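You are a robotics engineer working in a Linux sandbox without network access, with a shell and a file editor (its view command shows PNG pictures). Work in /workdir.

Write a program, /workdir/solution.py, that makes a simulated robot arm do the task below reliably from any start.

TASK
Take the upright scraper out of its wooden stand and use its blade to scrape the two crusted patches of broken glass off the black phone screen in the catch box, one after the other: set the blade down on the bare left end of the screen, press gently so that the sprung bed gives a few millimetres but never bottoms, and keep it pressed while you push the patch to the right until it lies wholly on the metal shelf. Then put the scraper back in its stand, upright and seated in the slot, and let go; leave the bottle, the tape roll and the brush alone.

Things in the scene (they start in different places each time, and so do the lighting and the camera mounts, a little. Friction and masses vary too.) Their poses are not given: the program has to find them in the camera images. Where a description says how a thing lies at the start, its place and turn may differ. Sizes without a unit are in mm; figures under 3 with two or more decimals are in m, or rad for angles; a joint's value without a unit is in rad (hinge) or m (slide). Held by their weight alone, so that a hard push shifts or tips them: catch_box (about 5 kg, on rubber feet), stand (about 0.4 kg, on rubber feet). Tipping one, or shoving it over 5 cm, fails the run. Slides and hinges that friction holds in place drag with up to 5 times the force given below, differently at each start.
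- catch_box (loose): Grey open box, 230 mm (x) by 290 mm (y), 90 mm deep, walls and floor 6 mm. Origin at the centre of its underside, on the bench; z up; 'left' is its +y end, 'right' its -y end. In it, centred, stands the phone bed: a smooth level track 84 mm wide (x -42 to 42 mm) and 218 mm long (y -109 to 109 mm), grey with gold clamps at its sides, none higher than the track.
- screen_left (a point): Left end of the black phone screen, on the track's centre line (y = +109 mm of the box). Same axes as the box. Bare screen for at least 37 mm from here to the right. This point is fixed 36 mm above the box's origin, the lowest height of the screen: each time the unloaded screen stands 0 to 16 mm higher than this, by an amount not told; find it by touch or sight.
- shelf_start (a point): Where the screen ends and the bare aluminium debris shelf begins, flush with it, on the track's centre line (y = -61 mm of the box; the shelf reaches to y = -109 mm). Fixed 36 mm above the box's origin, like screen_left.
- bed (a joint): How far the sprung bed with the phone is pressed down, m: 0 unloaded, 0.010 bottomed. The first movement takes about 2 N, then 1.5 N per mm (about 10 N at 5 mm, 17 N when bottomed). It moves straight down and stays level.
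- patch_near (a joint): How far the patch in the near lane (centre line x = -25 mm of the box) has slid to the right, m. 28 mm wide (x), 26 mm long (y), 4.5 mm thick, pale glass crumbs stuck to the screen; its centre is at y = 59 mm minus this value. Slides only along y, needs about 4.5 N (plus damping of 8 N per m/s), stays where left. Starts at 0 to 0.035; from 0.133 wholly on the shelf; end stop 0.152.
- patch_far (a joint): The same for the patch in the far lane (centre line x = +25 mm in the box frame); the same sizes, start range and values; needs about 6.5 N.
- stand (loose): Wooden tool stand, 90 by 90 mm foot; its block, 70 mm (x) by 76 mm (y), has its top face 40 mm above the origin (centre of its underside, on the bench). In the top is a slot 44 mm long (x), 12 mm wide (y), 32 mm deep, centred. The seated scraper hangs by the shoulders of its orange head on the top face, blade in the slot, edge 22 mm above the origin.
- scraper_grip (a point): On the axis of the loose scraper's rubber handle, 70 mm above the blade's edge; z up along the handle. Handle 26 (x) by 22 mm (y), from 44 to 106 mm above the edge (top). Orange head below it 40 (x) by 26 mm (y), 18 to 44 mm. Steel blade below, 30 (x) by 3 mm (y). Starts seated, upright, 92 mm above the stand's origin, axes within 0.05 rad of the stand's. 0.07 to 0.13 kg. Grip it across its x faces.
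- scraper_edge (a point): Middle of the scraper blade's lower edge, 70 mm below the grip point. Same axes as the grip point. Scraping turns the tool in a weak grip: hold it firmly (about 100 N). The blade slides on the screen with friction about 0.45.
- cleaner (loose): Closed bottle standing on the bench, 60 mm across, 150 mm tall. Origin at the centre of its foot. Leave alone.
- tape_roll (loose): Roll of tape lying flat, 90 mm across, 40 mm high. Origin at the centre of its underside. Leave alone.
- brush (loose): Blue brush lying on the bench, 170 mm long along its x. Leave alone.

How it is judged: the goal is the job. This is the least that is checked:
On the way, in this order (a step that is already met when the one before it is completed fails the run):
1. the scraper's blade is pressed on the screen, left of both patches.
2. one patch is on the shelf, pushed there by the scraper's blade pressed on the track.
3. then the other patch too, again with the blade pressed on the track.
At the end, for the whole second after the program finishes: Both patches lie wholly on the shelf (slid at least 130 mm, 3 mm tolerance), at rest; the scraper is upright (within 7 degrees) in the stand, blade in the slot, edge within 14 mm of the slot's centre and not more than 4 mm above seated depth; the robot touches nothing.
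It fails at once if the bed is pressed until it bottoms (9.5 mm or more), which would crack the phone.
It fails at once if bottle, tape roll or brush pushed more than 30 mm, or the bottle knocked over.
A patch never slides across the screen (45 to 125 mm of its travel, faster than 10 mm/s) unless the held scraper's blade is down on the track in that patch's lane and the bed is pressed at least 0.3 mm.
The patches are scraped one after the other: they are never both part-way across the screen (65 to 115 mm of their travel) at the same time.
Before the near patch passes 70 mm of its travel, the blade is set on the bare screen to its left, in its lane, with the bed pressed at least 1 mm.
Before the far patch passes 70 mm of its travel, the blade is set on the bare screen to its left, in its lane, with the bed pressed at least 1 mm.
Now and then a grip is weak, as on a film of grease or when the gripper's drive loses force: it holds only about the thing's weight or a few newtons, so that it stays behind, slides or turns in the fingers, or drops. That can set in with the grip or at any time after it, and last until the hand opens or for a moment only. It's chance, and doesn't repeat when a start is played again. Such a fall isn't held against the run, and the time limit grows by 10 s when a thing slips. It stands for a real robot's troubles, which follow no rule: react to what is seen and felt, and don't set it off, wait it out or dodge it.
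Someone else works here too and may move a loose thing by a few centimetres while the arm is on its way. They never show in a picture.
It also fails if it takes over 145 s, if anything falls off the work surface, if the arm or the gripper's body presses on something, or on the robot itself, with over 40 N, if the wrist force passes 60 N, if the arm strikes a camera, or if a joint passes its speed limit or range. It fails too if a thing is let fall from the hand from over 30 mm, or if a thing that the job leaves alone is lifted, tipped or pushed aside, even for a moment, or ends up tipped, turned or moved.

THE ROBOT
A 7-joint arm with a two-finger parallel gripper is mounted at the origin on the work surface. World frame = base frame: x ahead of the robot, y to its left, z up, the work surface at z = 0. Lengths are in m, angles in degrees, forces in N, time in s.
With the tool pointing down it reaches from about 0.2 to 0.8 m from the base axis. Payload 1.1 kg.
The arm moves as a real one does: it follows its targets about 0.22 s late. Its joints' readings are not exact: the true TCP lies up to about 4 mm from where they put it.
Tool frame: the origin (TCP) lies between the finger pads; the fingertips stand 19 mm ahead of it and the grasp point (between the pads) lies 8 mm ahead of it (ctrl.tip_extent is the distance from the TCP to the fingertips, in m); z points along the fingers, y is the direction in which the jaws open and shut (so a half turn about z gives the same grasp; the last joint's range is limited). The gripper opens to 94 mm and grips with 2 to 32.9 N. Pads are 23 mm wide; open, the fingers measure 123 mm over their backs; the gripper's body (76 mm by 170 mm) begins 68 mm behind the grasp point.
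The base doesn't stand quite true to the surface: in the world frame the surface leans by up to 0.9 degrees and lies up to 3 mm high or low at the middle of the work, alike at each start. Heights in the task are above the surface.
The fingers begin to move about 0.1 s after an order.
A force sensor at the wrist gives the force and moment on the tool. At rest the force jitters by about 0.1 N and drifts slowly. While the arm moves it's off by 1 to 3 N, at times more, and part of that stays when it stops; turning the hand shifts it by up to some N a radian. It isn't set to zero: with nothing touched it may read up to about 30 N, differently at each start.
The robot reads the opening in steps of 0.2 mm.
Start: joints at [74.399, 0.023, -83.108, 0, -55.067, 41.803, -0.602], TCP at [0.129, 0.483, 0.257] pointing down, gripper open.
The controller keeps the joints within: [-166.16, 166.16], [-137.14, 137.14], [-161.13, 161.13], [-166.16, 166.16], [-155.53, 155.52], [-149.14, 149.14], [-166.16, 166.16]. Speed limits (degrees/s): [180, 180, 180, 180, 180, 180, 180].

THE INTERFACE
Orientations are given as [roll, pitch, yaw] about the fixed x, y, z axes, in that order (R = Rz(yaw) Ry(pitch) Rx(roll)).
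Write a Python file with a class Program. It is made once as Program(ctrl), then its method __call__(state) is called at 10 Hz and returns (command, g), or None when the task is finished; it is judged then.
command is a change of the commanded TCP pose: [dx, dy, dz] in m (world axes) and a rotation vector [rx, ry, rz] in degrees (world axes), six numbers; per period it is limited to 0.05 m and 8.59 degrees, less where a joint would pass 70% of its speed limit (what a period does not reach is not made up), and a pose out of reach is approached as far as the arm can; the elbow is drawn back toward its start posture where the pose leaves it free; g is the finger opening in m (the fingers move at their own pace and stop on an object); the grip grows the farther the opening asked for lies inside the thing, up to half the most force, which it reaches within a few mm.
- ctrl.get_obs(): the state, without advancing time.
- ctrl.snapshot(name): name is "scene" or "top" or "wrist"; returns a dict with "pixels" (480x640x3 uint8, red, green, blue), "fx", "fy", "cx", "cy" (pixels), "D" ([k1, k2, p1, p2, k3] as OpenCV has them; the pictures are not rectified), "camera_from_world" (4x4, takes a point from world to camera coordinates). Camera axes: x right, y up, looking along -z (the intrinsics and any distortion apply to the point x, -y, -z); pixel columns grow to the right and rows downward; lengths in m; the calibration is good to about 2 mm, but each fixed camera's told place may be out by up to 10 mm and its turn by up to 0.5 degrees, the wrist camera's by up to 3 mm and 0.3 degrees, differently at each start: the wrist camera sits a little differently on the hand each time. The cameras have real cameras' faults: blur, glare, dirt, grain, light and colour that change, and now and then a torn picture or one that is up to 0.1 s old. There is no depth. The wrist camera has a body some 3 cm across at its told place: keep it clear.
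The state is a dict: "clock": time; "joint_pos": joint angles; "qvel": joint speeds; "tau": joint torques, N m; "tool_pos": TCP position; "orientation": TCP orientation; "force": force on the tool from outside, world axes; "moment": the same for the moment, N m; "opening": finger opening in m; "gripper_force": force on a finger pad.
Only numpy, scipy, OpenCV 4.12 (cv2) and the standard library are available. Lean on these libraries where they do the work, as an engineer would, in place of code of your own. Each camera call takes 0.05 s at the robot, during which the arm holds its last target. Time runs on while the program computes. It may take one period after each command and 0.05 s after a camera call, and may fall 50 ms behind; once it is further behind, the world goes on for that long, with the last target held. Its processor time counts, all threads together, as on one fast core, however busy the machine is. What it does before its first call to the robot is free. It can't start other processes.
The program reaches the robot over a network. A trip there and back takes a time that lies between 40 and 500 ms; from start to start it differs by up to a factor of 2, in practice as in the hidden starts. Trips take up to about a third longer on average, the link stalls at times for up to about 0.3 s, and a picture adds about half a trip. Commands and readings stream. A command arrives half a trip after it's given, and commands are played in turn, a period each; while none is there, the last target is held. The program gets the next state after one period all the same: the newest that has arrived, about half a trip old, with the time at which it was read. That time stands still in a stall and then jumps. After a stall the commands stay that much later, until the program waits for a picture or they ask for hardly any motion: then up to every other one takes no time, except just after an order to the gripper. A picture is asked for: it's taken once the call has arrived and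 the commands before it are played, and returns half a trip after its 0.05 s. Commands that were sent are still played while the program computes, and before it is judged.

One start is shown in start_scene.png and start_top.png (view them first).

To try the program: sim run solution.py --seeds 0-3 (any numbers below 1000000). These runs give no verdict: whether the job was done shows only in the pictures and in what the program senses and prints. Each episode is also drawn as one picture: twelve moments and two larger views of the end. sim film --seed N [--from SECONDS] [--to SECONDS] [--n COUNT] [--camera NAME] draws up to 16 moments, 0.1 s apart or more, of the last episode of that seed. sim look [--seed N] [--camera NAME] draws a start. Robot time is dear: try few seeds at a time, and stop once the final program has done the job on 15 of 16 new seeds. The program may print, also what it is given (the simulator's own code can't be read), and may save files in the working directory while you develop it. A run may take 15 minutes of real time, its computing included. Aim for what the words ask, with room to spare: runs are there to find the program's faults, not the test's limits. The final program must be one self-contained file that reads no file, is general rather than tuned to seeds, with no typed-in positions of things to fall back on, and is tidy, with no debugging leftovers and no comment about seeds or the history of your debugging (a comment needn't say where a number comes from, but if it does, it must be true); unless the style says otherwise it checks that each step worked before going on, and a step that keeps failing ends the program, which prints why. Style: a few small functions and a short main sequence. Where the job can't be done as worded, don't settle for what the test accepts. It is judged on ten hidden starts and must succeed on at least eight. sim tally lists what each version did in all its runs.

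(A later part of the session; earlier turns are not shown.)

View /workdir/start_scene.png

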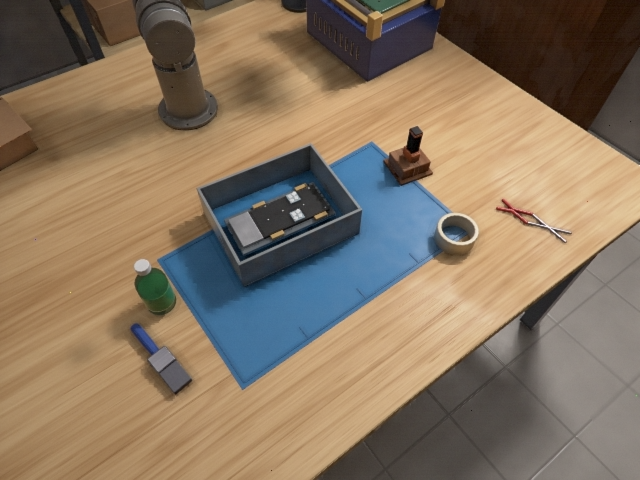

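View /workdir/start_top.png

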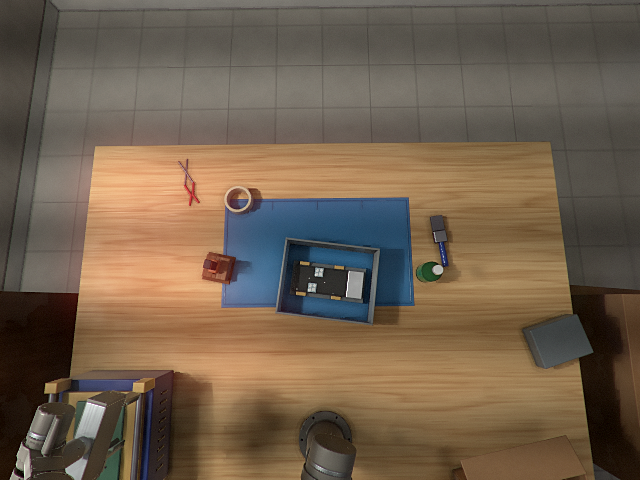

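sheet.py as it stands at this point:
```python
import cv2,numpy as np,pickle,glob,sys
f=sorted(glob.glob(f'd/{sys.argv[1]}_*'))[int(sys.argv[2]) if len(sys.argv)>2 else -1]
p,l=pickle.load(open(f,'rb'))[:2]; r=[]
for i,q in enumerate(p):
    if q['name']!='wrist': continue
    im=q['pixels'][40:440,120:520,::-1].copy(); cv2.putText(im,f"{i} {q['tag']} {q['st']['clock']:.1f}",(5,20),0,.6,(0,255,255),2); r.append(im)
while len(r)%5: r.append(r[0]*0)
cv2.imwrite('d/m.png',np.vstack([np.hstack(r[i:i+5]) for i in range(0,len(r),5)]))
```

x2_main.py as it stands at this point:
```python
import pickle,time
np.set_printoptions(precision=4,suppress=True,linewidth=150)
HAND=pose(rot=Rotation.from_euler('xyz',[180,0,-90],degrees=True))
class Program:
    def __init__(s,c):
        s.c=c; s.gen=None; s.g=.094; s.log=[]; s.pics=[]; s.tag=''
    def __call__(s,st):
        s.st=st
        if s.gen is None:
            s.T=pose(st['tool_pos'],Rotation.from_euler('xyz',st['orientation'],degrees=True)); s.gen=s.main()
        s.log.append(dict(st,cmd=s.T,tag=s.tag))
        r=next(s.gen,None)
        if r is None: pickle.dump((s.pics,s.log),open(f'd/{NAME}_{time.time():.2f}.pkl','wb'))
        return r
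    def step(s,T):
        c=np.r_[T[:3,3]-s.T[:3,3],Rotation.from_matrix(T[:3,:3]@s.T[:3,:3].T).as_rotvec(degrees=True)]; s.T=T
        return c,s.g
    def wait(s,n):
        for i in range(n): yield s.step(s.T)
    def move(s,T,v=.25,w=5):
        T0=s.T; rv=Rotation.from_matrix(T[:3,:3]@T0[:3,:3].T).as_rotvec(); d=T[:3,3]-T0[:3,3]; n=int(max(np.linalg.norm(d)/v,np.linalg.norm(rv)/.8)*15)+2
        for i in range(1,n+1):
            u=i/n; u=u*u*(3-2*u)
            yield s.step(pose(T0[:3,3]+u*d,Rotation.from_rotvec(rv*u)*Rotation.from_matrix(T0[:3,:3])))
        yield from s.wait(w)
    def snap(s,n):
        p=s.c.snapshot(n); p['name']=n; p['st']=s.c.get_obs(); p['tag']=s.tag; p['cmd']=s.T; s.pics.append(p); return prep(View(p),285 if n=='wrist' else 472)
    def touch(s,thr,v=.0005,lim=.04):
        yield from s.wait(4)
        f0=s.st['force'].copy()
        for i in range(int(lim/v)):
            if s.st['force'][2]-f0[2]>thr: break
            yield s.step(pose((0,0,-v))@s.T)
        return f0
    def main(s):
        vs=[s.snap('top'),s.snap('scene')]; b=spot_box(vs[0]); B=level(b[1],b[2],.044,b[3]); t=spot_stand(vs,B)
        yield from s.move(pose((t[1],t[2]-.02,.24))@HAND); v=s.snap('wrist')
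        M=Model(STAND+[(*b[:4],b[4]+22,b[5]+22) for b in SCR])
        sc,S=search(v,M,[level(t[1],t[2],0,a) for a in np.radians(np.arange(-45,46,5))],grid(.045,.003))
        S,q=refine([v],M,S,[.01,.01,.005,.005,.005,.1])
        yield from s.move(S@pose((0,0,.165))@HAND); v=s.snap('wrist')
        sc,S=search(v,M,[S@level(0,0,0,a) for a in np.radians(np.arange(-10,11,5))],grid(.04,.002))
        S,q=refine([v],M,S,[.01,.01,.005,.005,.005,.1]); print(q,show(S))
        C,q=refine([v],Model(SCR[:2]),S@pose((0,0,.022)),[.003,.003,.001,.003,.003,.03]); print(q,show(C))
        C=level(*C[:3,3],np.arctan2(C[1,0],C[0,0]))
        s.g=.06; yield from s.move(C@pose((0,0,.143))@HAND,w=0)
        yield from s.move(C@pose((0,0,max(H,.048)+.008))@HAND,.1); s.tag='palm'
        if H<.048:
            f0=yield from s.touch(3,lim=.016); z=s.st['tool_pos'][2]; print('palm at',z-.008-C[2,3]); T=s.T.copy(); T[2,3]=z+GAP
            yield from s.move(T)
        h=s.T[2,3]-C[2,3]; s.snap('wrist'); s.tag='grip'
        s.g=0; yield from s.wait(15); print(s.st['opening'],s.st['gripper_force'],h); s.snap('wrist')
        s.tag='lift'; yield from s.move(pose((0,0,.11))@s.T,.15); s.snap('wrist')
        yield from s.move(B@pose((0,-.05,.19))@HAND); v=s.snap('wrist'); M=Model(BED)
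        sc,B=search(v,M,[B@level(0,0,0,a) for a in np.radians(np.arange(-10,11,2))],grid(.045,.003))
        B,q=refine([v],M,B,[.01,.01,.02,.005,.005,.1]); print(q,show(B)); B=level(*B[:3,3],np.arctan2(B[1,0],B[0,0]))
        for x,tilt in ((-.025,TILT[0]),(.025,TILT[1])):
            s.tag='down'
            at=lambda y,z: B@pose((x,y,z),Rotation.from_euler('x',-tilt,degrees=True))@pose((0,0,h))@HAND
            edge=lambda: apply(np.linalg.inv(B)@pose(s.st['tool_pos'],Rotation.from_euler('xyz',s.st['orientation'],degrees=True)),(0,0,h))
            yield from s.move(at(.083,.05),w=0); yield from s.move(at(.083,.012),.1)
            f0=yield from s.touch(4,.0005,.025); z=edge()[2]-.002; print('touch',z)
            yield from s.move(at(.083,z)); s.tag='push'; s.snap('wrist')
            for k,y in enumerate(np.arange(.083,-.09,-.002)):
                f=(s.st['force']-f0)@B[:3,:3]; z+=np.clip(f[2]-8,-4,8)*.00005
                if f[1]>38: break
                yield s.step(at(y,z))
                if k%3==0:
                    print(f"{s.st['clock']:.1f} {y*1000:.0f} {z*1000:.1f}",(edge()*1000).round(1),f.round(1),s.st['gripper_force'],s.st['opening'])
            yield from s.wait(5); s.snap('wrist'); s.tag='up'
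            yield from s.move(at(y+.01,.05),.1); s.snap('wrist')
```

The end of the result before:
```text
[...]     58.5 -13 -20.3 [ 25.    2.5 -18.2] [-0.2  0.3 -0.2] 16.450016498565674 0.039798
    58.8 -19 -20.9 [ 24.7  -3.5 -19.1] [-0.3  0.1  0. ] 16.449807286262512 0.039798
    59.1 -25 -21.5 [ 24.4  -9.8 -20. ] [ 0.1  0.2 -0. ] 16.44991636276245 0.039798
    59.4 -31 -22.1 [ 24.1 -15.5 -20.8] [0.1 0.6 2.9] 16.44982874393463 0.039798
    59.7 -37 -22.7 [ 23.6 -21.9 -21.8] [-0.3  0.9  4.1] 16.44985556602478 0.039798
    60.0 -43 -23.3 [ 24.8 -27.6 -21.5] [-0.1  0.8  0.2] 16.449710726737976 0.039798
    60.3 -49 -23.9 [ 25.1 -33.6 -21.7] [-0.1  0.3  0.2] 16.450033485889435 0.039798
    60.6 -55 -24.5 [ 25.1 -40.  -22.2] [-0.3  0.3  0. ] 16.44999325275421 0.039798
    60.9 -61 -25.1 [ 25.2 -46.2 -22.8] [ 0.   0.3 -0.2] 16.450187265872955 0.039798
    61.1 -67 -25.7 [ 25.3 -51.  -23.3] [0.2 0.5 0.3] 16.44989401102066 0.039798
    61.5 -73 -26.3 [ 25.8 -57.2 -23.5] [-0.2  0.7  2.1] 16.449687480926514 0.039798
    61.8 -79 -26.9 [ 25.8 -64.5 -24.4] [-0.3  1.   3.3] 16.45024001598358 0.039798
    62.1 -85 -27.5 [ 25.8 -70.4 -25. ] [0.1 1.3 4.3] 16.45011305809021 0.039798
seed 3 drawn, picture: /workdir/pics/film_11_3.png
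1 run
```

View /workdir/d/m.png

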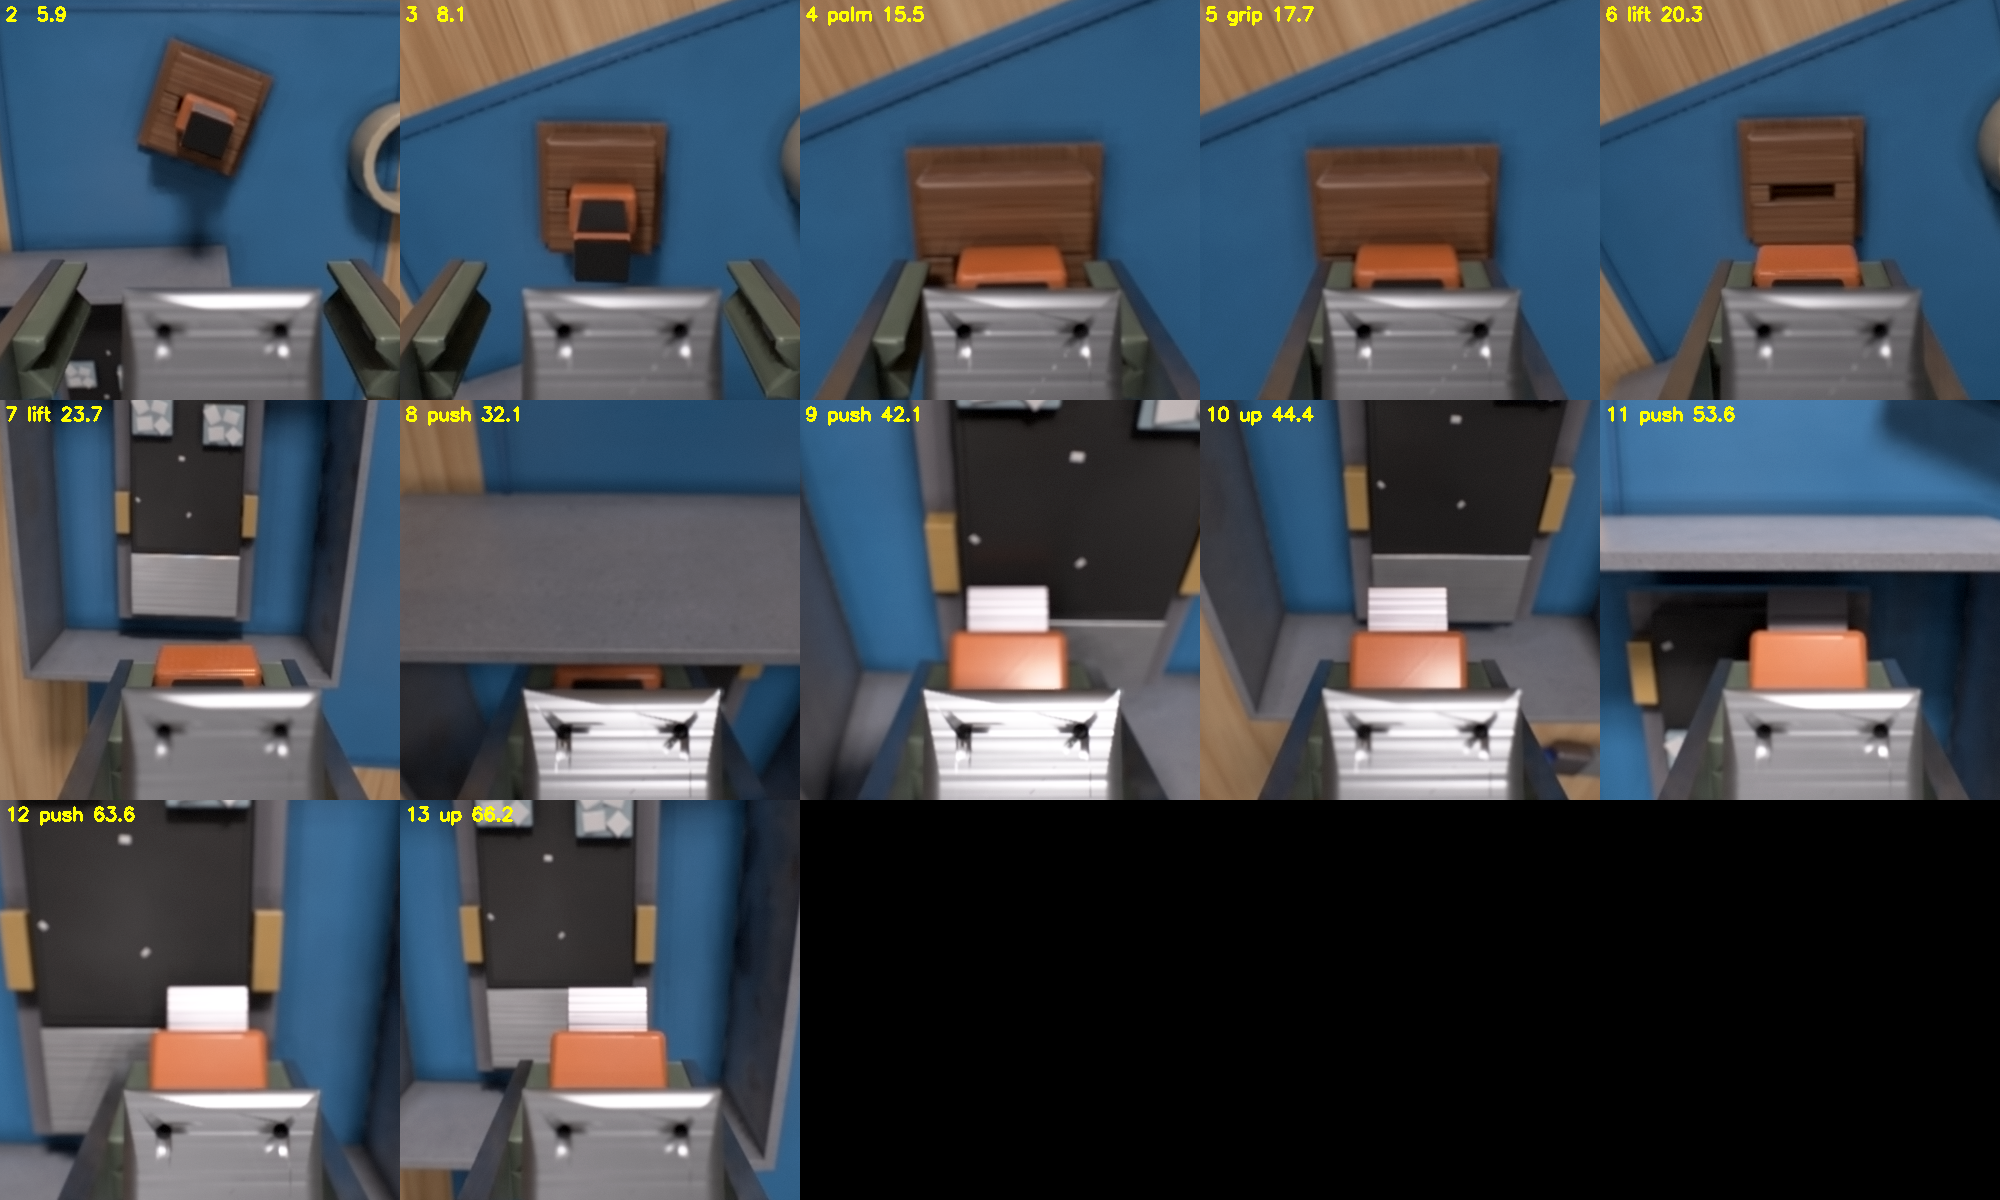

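```bash
cd /workdir; python3 - <<'E'
s=open('x2_main.py').read()
s=s.replace("[180,0,-90]","[180,0,90]").replace("pose((t[1],t[2]-.02,.24))@HAND); v=","pose((t[1],t[2]+.02,.24))@HAND); v=")
s=s.replace("        yield from s.move(pose((t[1],t[2]+.02","        yield from s.move(pose((t[1]-.1,t[2]+.05,.26),Rotation.from_euler('z',-90,degrees=True))@HAND,w=0)\n        yield from s.move(pose((t[1],t[2]+.02")
a=s.index("        yield from s.move(C@pose((0,0,max(H"); b=s.index("        h=s.T[2,3]")
s=s[:a]+'''        yield from s.move(C@pose((0,0,.071))@HAND,.1); s.tag='seat'; s.g=G; yield from s.wait(12); f0=s.st['force']
        for i in range(60):
            f=s.st['force']-f0; print('seat',round(s.T[2,3]*1000,1),round(s.st['tool_pos'][2]*1000,1),f.round(1),s.st['gripper_force'],s.st['opening'])
            if f[2]>SEAT: break
            yield s.step(pose((0,0,-.0004))@s.T)
'''+s[b:].replace("h=s.T[2,3]-C[2,3]","h=.063")
s=s.replace("B@pose((0,-.05,.19))","B@pose((0,.06,.2))").replace("if f[1]>38: break","if f[1]>40 or z<z0-.006: break").replace("print('touch',z)","print('touch',z); z0=z").replace("f[2]-8,","f[2]-9,").replace(",s.st['gripper_force'],s.st['opening'])\n            yield from s.wait(5)",",s.st['joint_pos'].round())\n            yield from s.wait(5)")
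open('x3_main.py','w').write(s)
E
(cat vis0.py; tail -n +2 vis1.py; echo "NAME='x3'; G=0; SEAT=32; TILT=(33,33)"; cat x3_main.py) > x3.py; sim run x3.py --seeds 3; python3 sheet.py x3
```

View /workdir/d/m.png

```text
seed 3: stopped at 11.60 s: the program stopped with an error, or used up its computing time (11.6 s, 0.27 s of it while the program computed)
  peaks (forces smoothed over 0.04 s; joint_speed as a share of its limit): {'wrist_N': 1.03, 'joint_speed': 0.7}
  printed:
    Traceback (most recent call last):
      File "/workdir/x3.py", line 143, in __call__
        r=next(s.gen,None)
      File "/workdir/x3.py", line 176, in main
        C,q=refine([v],Model(SCR[:2]),S@pose((0,0,.022)),[.003,.003,.001,.003,.003,.03]); print(q,show(C))
            ~~~~~~^^^^^^^^^^^^^^^^^^^^^^^^^^^^^^^^^^^^^^^^^^^^^^^^^^^^^^^^^^^^^^^^^^^^^^
      File "/workdir/x3.py", line 95, in refine
        c=contrast(v,uv[:,None]+off[:,None]*n[:,None],n[:,None]); i=(c*np.exp(-.5*(off/r)**2)).argmax(1); pk=c[np.arange(len(i)),i]
      File "/workdir/x3.py", line 78, in contrast
        g=cv2.remap(v.gx,uv,None,cv2.INTER_LINEAR)*n[...,:1]+cv2.remap(v.gy,uv,None,cv2.INTER_LINEAR)*n[...,1:]
          ~~~~~~~~~^^^^^^^^^^^^^^^^^^^^^^^^^^^^^^^
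    cv2.error: OpenCV(4.12.0) /io/opencv/modules/imgproc/src/imgwarp.cpp:1703: error: (-215:Assertion failed) !_map1.empty() in function 'remap'
    
    0.728371577918823 [601.  224.5 -18.9   2.   -1.5 -17.1]
seed 3 drawn, picture: /workdir/pics/film_12_3.png
1 run
Traceback (most recent call last):
  File "/workdir/sheet.py", line 2, in <module>
    f=sorted(glob.glob(f'd/{sys.argv[1]}_*'))[int(sys.argv[2]) if len(sys.argv)>2 else -1]
      ~~~~~~~~~~~~~~~~~~~~~~~~~~~~~~~~~~~~~~~^^^^^^^^^^^^^^^^^^^^^^^^^^^^^^^^^^^^^^^^^^^^^
IndexError: list index out of range
```

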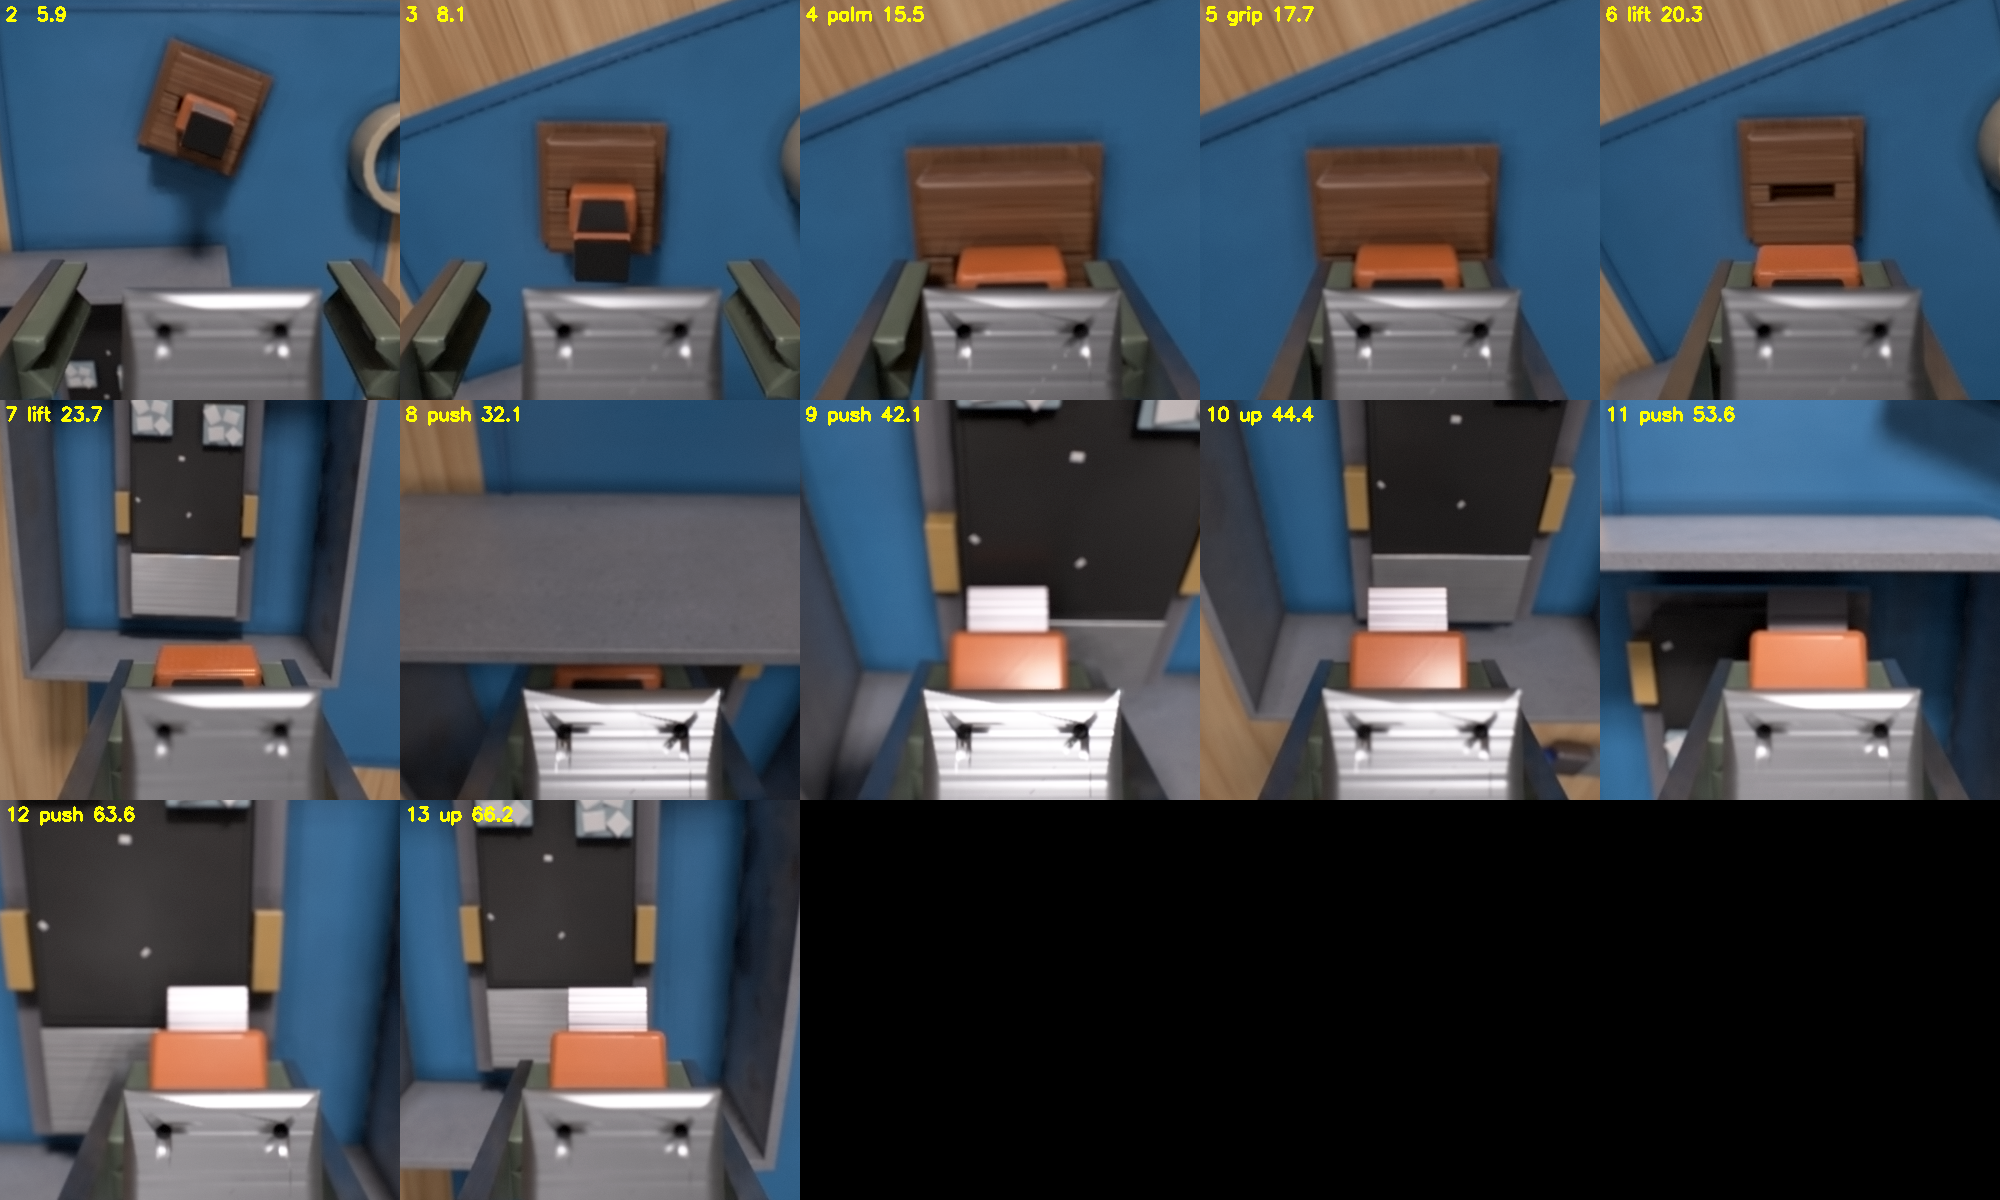

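```bash
cd /workdir; sed -i "s/Rotation.from_euler('z',-90,degrees=True))@HAND,w=0/Rotation.from_euler('z',90,degrees=True))@HAND,w=0/" x3_main.py
(cat vis0.py; tail -n +2 vis1.py; echo "NAME='x3'; G=0; SEAT=32; TILT=(33,33)"; cat x3_main.py) > x3.py; sim run x3.py --seeds 3; python3 sheet.py x3
```

View /workdir/d/m.png

```text
seed 3: ran (59.59 s, 0.44 s of it while the program computed)
  peaks (forces smoothed over 0.04 s; joint_speed as a share of its limit): {'wrist_N': 34.51, 'joint_speed': 0.24}; upsets: ['catch_box was moved 25 mm at 12.2 s']
  printed:
    0.6912962541005033 [571.7 236.4   3.9  -0.    0.  -20.1]
    0.6163527656332284 [573.3 236.5  25.6   0.2  -0.  -21.1]
    seat 96.6 97.5 [0. 0. 0.] 16.396657526493073 0.025929
    seat 96.2 97.5 [-0.   0.   0.1] 16.396194398403168 0.025929
    seat 95.8 97.5 [ 0.  -0.  -0.1] 16.396862268447876 0.025929
    seat 95.4 97.5 [ 0.1  0.1 -0. ] 16.396543979644775 0.025929
    seat 95.0 97.5 [-0.1  0.1 -0. ] 16.396400928497314 0.025929
    seat 94.6 97.5 [0.5 0.3 0.6] 16.400754182541277 0.025929
    seat 94.2 97.5 [1.  0.4 0.7] 16.40260224998201 0.025929
    seat 93.8 97.5 [0.9 0.6 1.2] 16.40397838658828 0.025929
    seat 93.4 97.4 [0.6 0.5 4.8] 16.4025529439823 0.025929
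    seat 93.0 97.4 [0.4 0.4 6.5] 16.401839376085263 0.025929
    seat 92.6 97.4 [-0.3  0.2  7.1] 16.398446076725577 0.025929
    seat 92.2 97.4 [-0.8  0.2  7.3] 16.39553278684616 0.025929
    seat 91.8 97.4 [-1.   0.1  7.4] 16.394931972026825 0.025929
    seat 91.4 97.4 [-2.  -0.4 12.5] 16.390289962291718 0.025929
    seat 91.0 97.4 [-1.9 -0.3 12.5] 16.390288174152374 0.025929
    seat 90.6 97.4 [-2.6 -0.3 13. ] 16.38714998960495 0.025929
    seat 90.2 97.4 [-3.2 -0.6 13.4] 16.38463720679283 0.025929
    seat 89.8 97.4 [-3.1 -0.6 13.5] 16.38460636138916 0.025929
    seat 89.4 97.3 [-4.  -0.9 18.5] 16.38175293803215 0.025929
    seat 89.0 97.3 [-3.5 -1.2 18.3] 16.404363960027695 0.025929
    seat 88.6 97.3 [-3.7 -1.2 18.5] 16.400481909513474 0.025929
    seat 88.2 97.3 [-3.9 -1.4 18.4] 16.39970228075981 0.025929
    seat 87.8 97.3 [-4.  -1.7 23.1] 16.41520455479622 0.025929
    seat 87.4 97.2 [-4.4 -2.  23.2] 16.422599852085114 0.025929
    seat 87.0 97.2 [-4.8 -2.1 23.2] 16.422152817249298 0.025929
    seat 86.6 97.2 [-5.1 -2.2 23.7] 16.420910954475403 0.025929
    seat 86.2 97.2 [-5.1 -2.2 25.5] 16.424959301948547 0.025929
    seat 85.8 97.1 [-5.4 -1.9 28. ] 16.44010618329048 0.025929
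    seat 85.4 97.1 [-5.4 -1.9 28.9] 16.43984779715538 0.025929
    seat 85.0 97.1 [-6.  -1.6 29.1] 16.443151831626892 0.025929
    seat 84.6 97.0 [-6.2 -1.7 30.5] 16.44338697195053 0.025929
    seat 84.2 97.0 [-6.2 -1.5 30.9] 16.45283728837967 0.025929
    seat 83.8 96.9 [-7.2 -1.3 32.6] 16.446312814950943 0.025929
    0.025929 16.449995040893555 0.063
    0.8032448368306638 [472.8 -14.7  50.3   0.1  -0.    2.2]
    touch -0.003104298851869398
    33.4 83 -3.2 [-24.6  83.5  -3.7] [-0.6  1.5  7.9] [ 35.  11. -97. -27. -54.  37. 127.]
    33.7 77 -3.3 [-24.6  83.5  -3.7] [-0.5  1.6  8. ] [ 35.  11. -97. -27. -54.  37. 127.]
    34.0 71 -3.4 [-24.6  83.5  -3.7] [-0.7  1.5  8. ] [ 35.  11. -97. -27. -54.  37. 127.]
    34.3 65 -3.6 [-25.1  81.5  -5.3] [0.2 2.  8.5] [ 35.  11. -98. -28. -54.  37. 127.]
    34.6 59 -3.6 [-26.2  76.2  -7. ] [0.  2.  8.1] [ 34.  11. -98. -27. -54.  36. 126.]
    34.9 53 -3.7 [-26.6  71.8  -7.4] [0.1 2.1 8.8] [ 33.  11. -99. -28. -54.  36. 126.]
    35.2 47 -3.7 [-26.3  65.9  -7.4] [-0.1  1.8  8.7] [ 33.  10. -99. -28. -54.  36. 125.]
    35.5 41 -3.7 [-25.8  61.8  -7.6] [-2.3  7.6  9.7] [ 32.  10. -99. -28. -54.  35. 125.]
    35.7 35 -3.5 [-25.5  58.9  -7.6] [-2.8 11.8 11.2] [  32.    9. -100.  -28.  -54.   35.  125.]
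    36.0 29 -2.8 [-25.5  53.9  -7.5] [-2.7 12.4 14.4] [  31.    9. -100.  -28.  -54.   35.  124.]
    36.4 23 -1.8 [-25.3  46.3  -6.7] [-2.7 11.2 16.2] [  31.    8. -101.  -28.  -54.   34.  124.]
    36.7 17 -0.7 [-25.1  39.3  -5.9] [-3.6  9.2 16.6] [  30.    8. -101.  -28.  -54.   34.  123.]
    37.0 11 0.4 [-25.   32.8  -5.1] [-3.4  7.2 16.3] [  30.    8. -102.  -29.  -54.   34.  123.]
    37.3 5 1.3 [-25.   26.1  -4.3] [-2.2  5.8 14.4] [  29.    7. -102.  -29.  -54.   34.  122.]
    37.6 -1 2.1 [-24.9  22.1  -4. ] [-2.3  7.2 14. ] [  28.    7. -102.  -29.  -54.   33.  122.]
    37.9 -7 2.8 [-24.6  15.4  -3. ] [-2.6  7.5 13.1] [  28.    6. -103.  -29.  -54.   33.  121.]
    38.2 -13 3.1 [-24.4   8.4  -2.4] [-1.6  4.8 10.5] [  27.    6. -103.  -29.  -54.   33.  120.]
    38.5 -19 3.1 [-24.5   2.4  -2.2] [-0.8  3.4  8.1] [  26.    6. -103.  -30.  -54.   33.  120.]
    38.8 -25 2.7 [-24.8  -5.3  -0.9] [0.3 2.8 5.1] [  26.    5. -104.  -30.  -54.   32.  119.]
    39.1 -31 2.1 [-26.2 -17.5   3.3] [-0.2 -0.1  0.5] [  25.    4. -104.  -30.  -54.   32.  119.]
    39.4 -37 1.5 [-25.9 -23.1   3.8] [-0.   0.2 -0.2] [  24.    4. -105.  -31.  -54.   32.  118.]
    39.7 -43 0.9 [-25.8 -28.    3.4] [-0.   0.3  0.2] [  24.    4. -105.  -31.  -54.   31.  118.]
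    40.0 -49 0.3 [-25.  -33.7   2.7] [-0.4  0.3 -0. ] [  23.    4. -105.  -31.  -54.   31.  117.]
    40.3 -55 -0.3 [-24.9 -40.5   2. ] [-0.2 -0.1 -0. ] [  22.    3. -106.  -31.  -54.   31.  117.]
    40.6 -61 -0.9 [-24.9 -46.3   1.5] [ 0.1  0.2 -0. ] [  21.    3. -106.  -31.  -54.   30.  116.]
    40.9 -67 -1.5 [-24.9 -52.    0.9] [-0.1  0.4  0.3] [  21.    3. -106.  -31.  -53.   30.  116.]
    41.2 -73 -2.1 [-24.9 -58.5   0.2] [-0.1  0.1  0.3] [  20.    3. -107.  -32.  -53.   30.  115.]
    41.5 -79 -2.7 [-24.9 -64.3  -0.4] [-0.2 -0.2  0.3] [  19.    3. -107.  -32.  -53.   29.  115.]
    41.8 -85 -3.3 [-24.8 -69.6  -0.9] [-0.6  0.1 -0.1] [  19.    2. -107.  -32.  -53.   29.  114.]
    touch 0.013274446929804675
    51.8 83 13.4 [26.2 78.  14.8] [-3.6 -5.7 12.2] [ 32.  17. -89. -29. -52.  40. 123.]
    52.1 77 12.8 [26.2 78.  14.8] [ 2.7 -3.4  4.8] [ 32.  17. -89. -29. -52.  40. 123.]
    52.3 71 12.2 [26.2 78.  14.8] [ 2.7 -3.5  4.8] [ 32.  17. -89. -29. -52.  40. 123.]
    52.7 65 11.6 [26.3 78.  15. ] [ 1.8 -4.3 -4.3] [ 32.  17. -89. -29. -52.  40. 123.]
    53.0 59 11.0 [26.7 77.3 14. ] [-2.6  7.9 -2.3] [ 32.  16. -89. -29. -52.  40. 123.]
    53.2 53 10.4 [26.7 74.4 11.5] [-2.1 12.3 -7.3] [ 31.  16. -90. -29. -52.  39. 122.]
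    53.6 47 9.8 [25.9 69.4  9.7] [-2.1 13.4 -9.6] [ 31.  16. -90. -29. -52.  39. 122.]
    53.9 41 9.2 [25.1 63.5  8.5] [-1.9 12.7 -9.1] [ 30.  16. -91. -29. -52.  38. 122.]
    54.2 35 8.6 [24.4 58.4  7.4] [-2.3 12.7 -9.4] [ 30.  15. -92. -29. -52.  38. 121.]
    54.5 29 8.0 [24.2 50.8  7.1] [-2.  10.  -9.5] [ 29.  15. -92. -29. -52.  38. 121.]
    54.8 23 7.4 [23.8 39.8  7. ] [ -2.5   8.9 -17.8] [ 28.  14. -93. -29. -52.  37. 120.]
seed 3 drawn, picture: /workdir/pics/film_13_3.png
1 run
```

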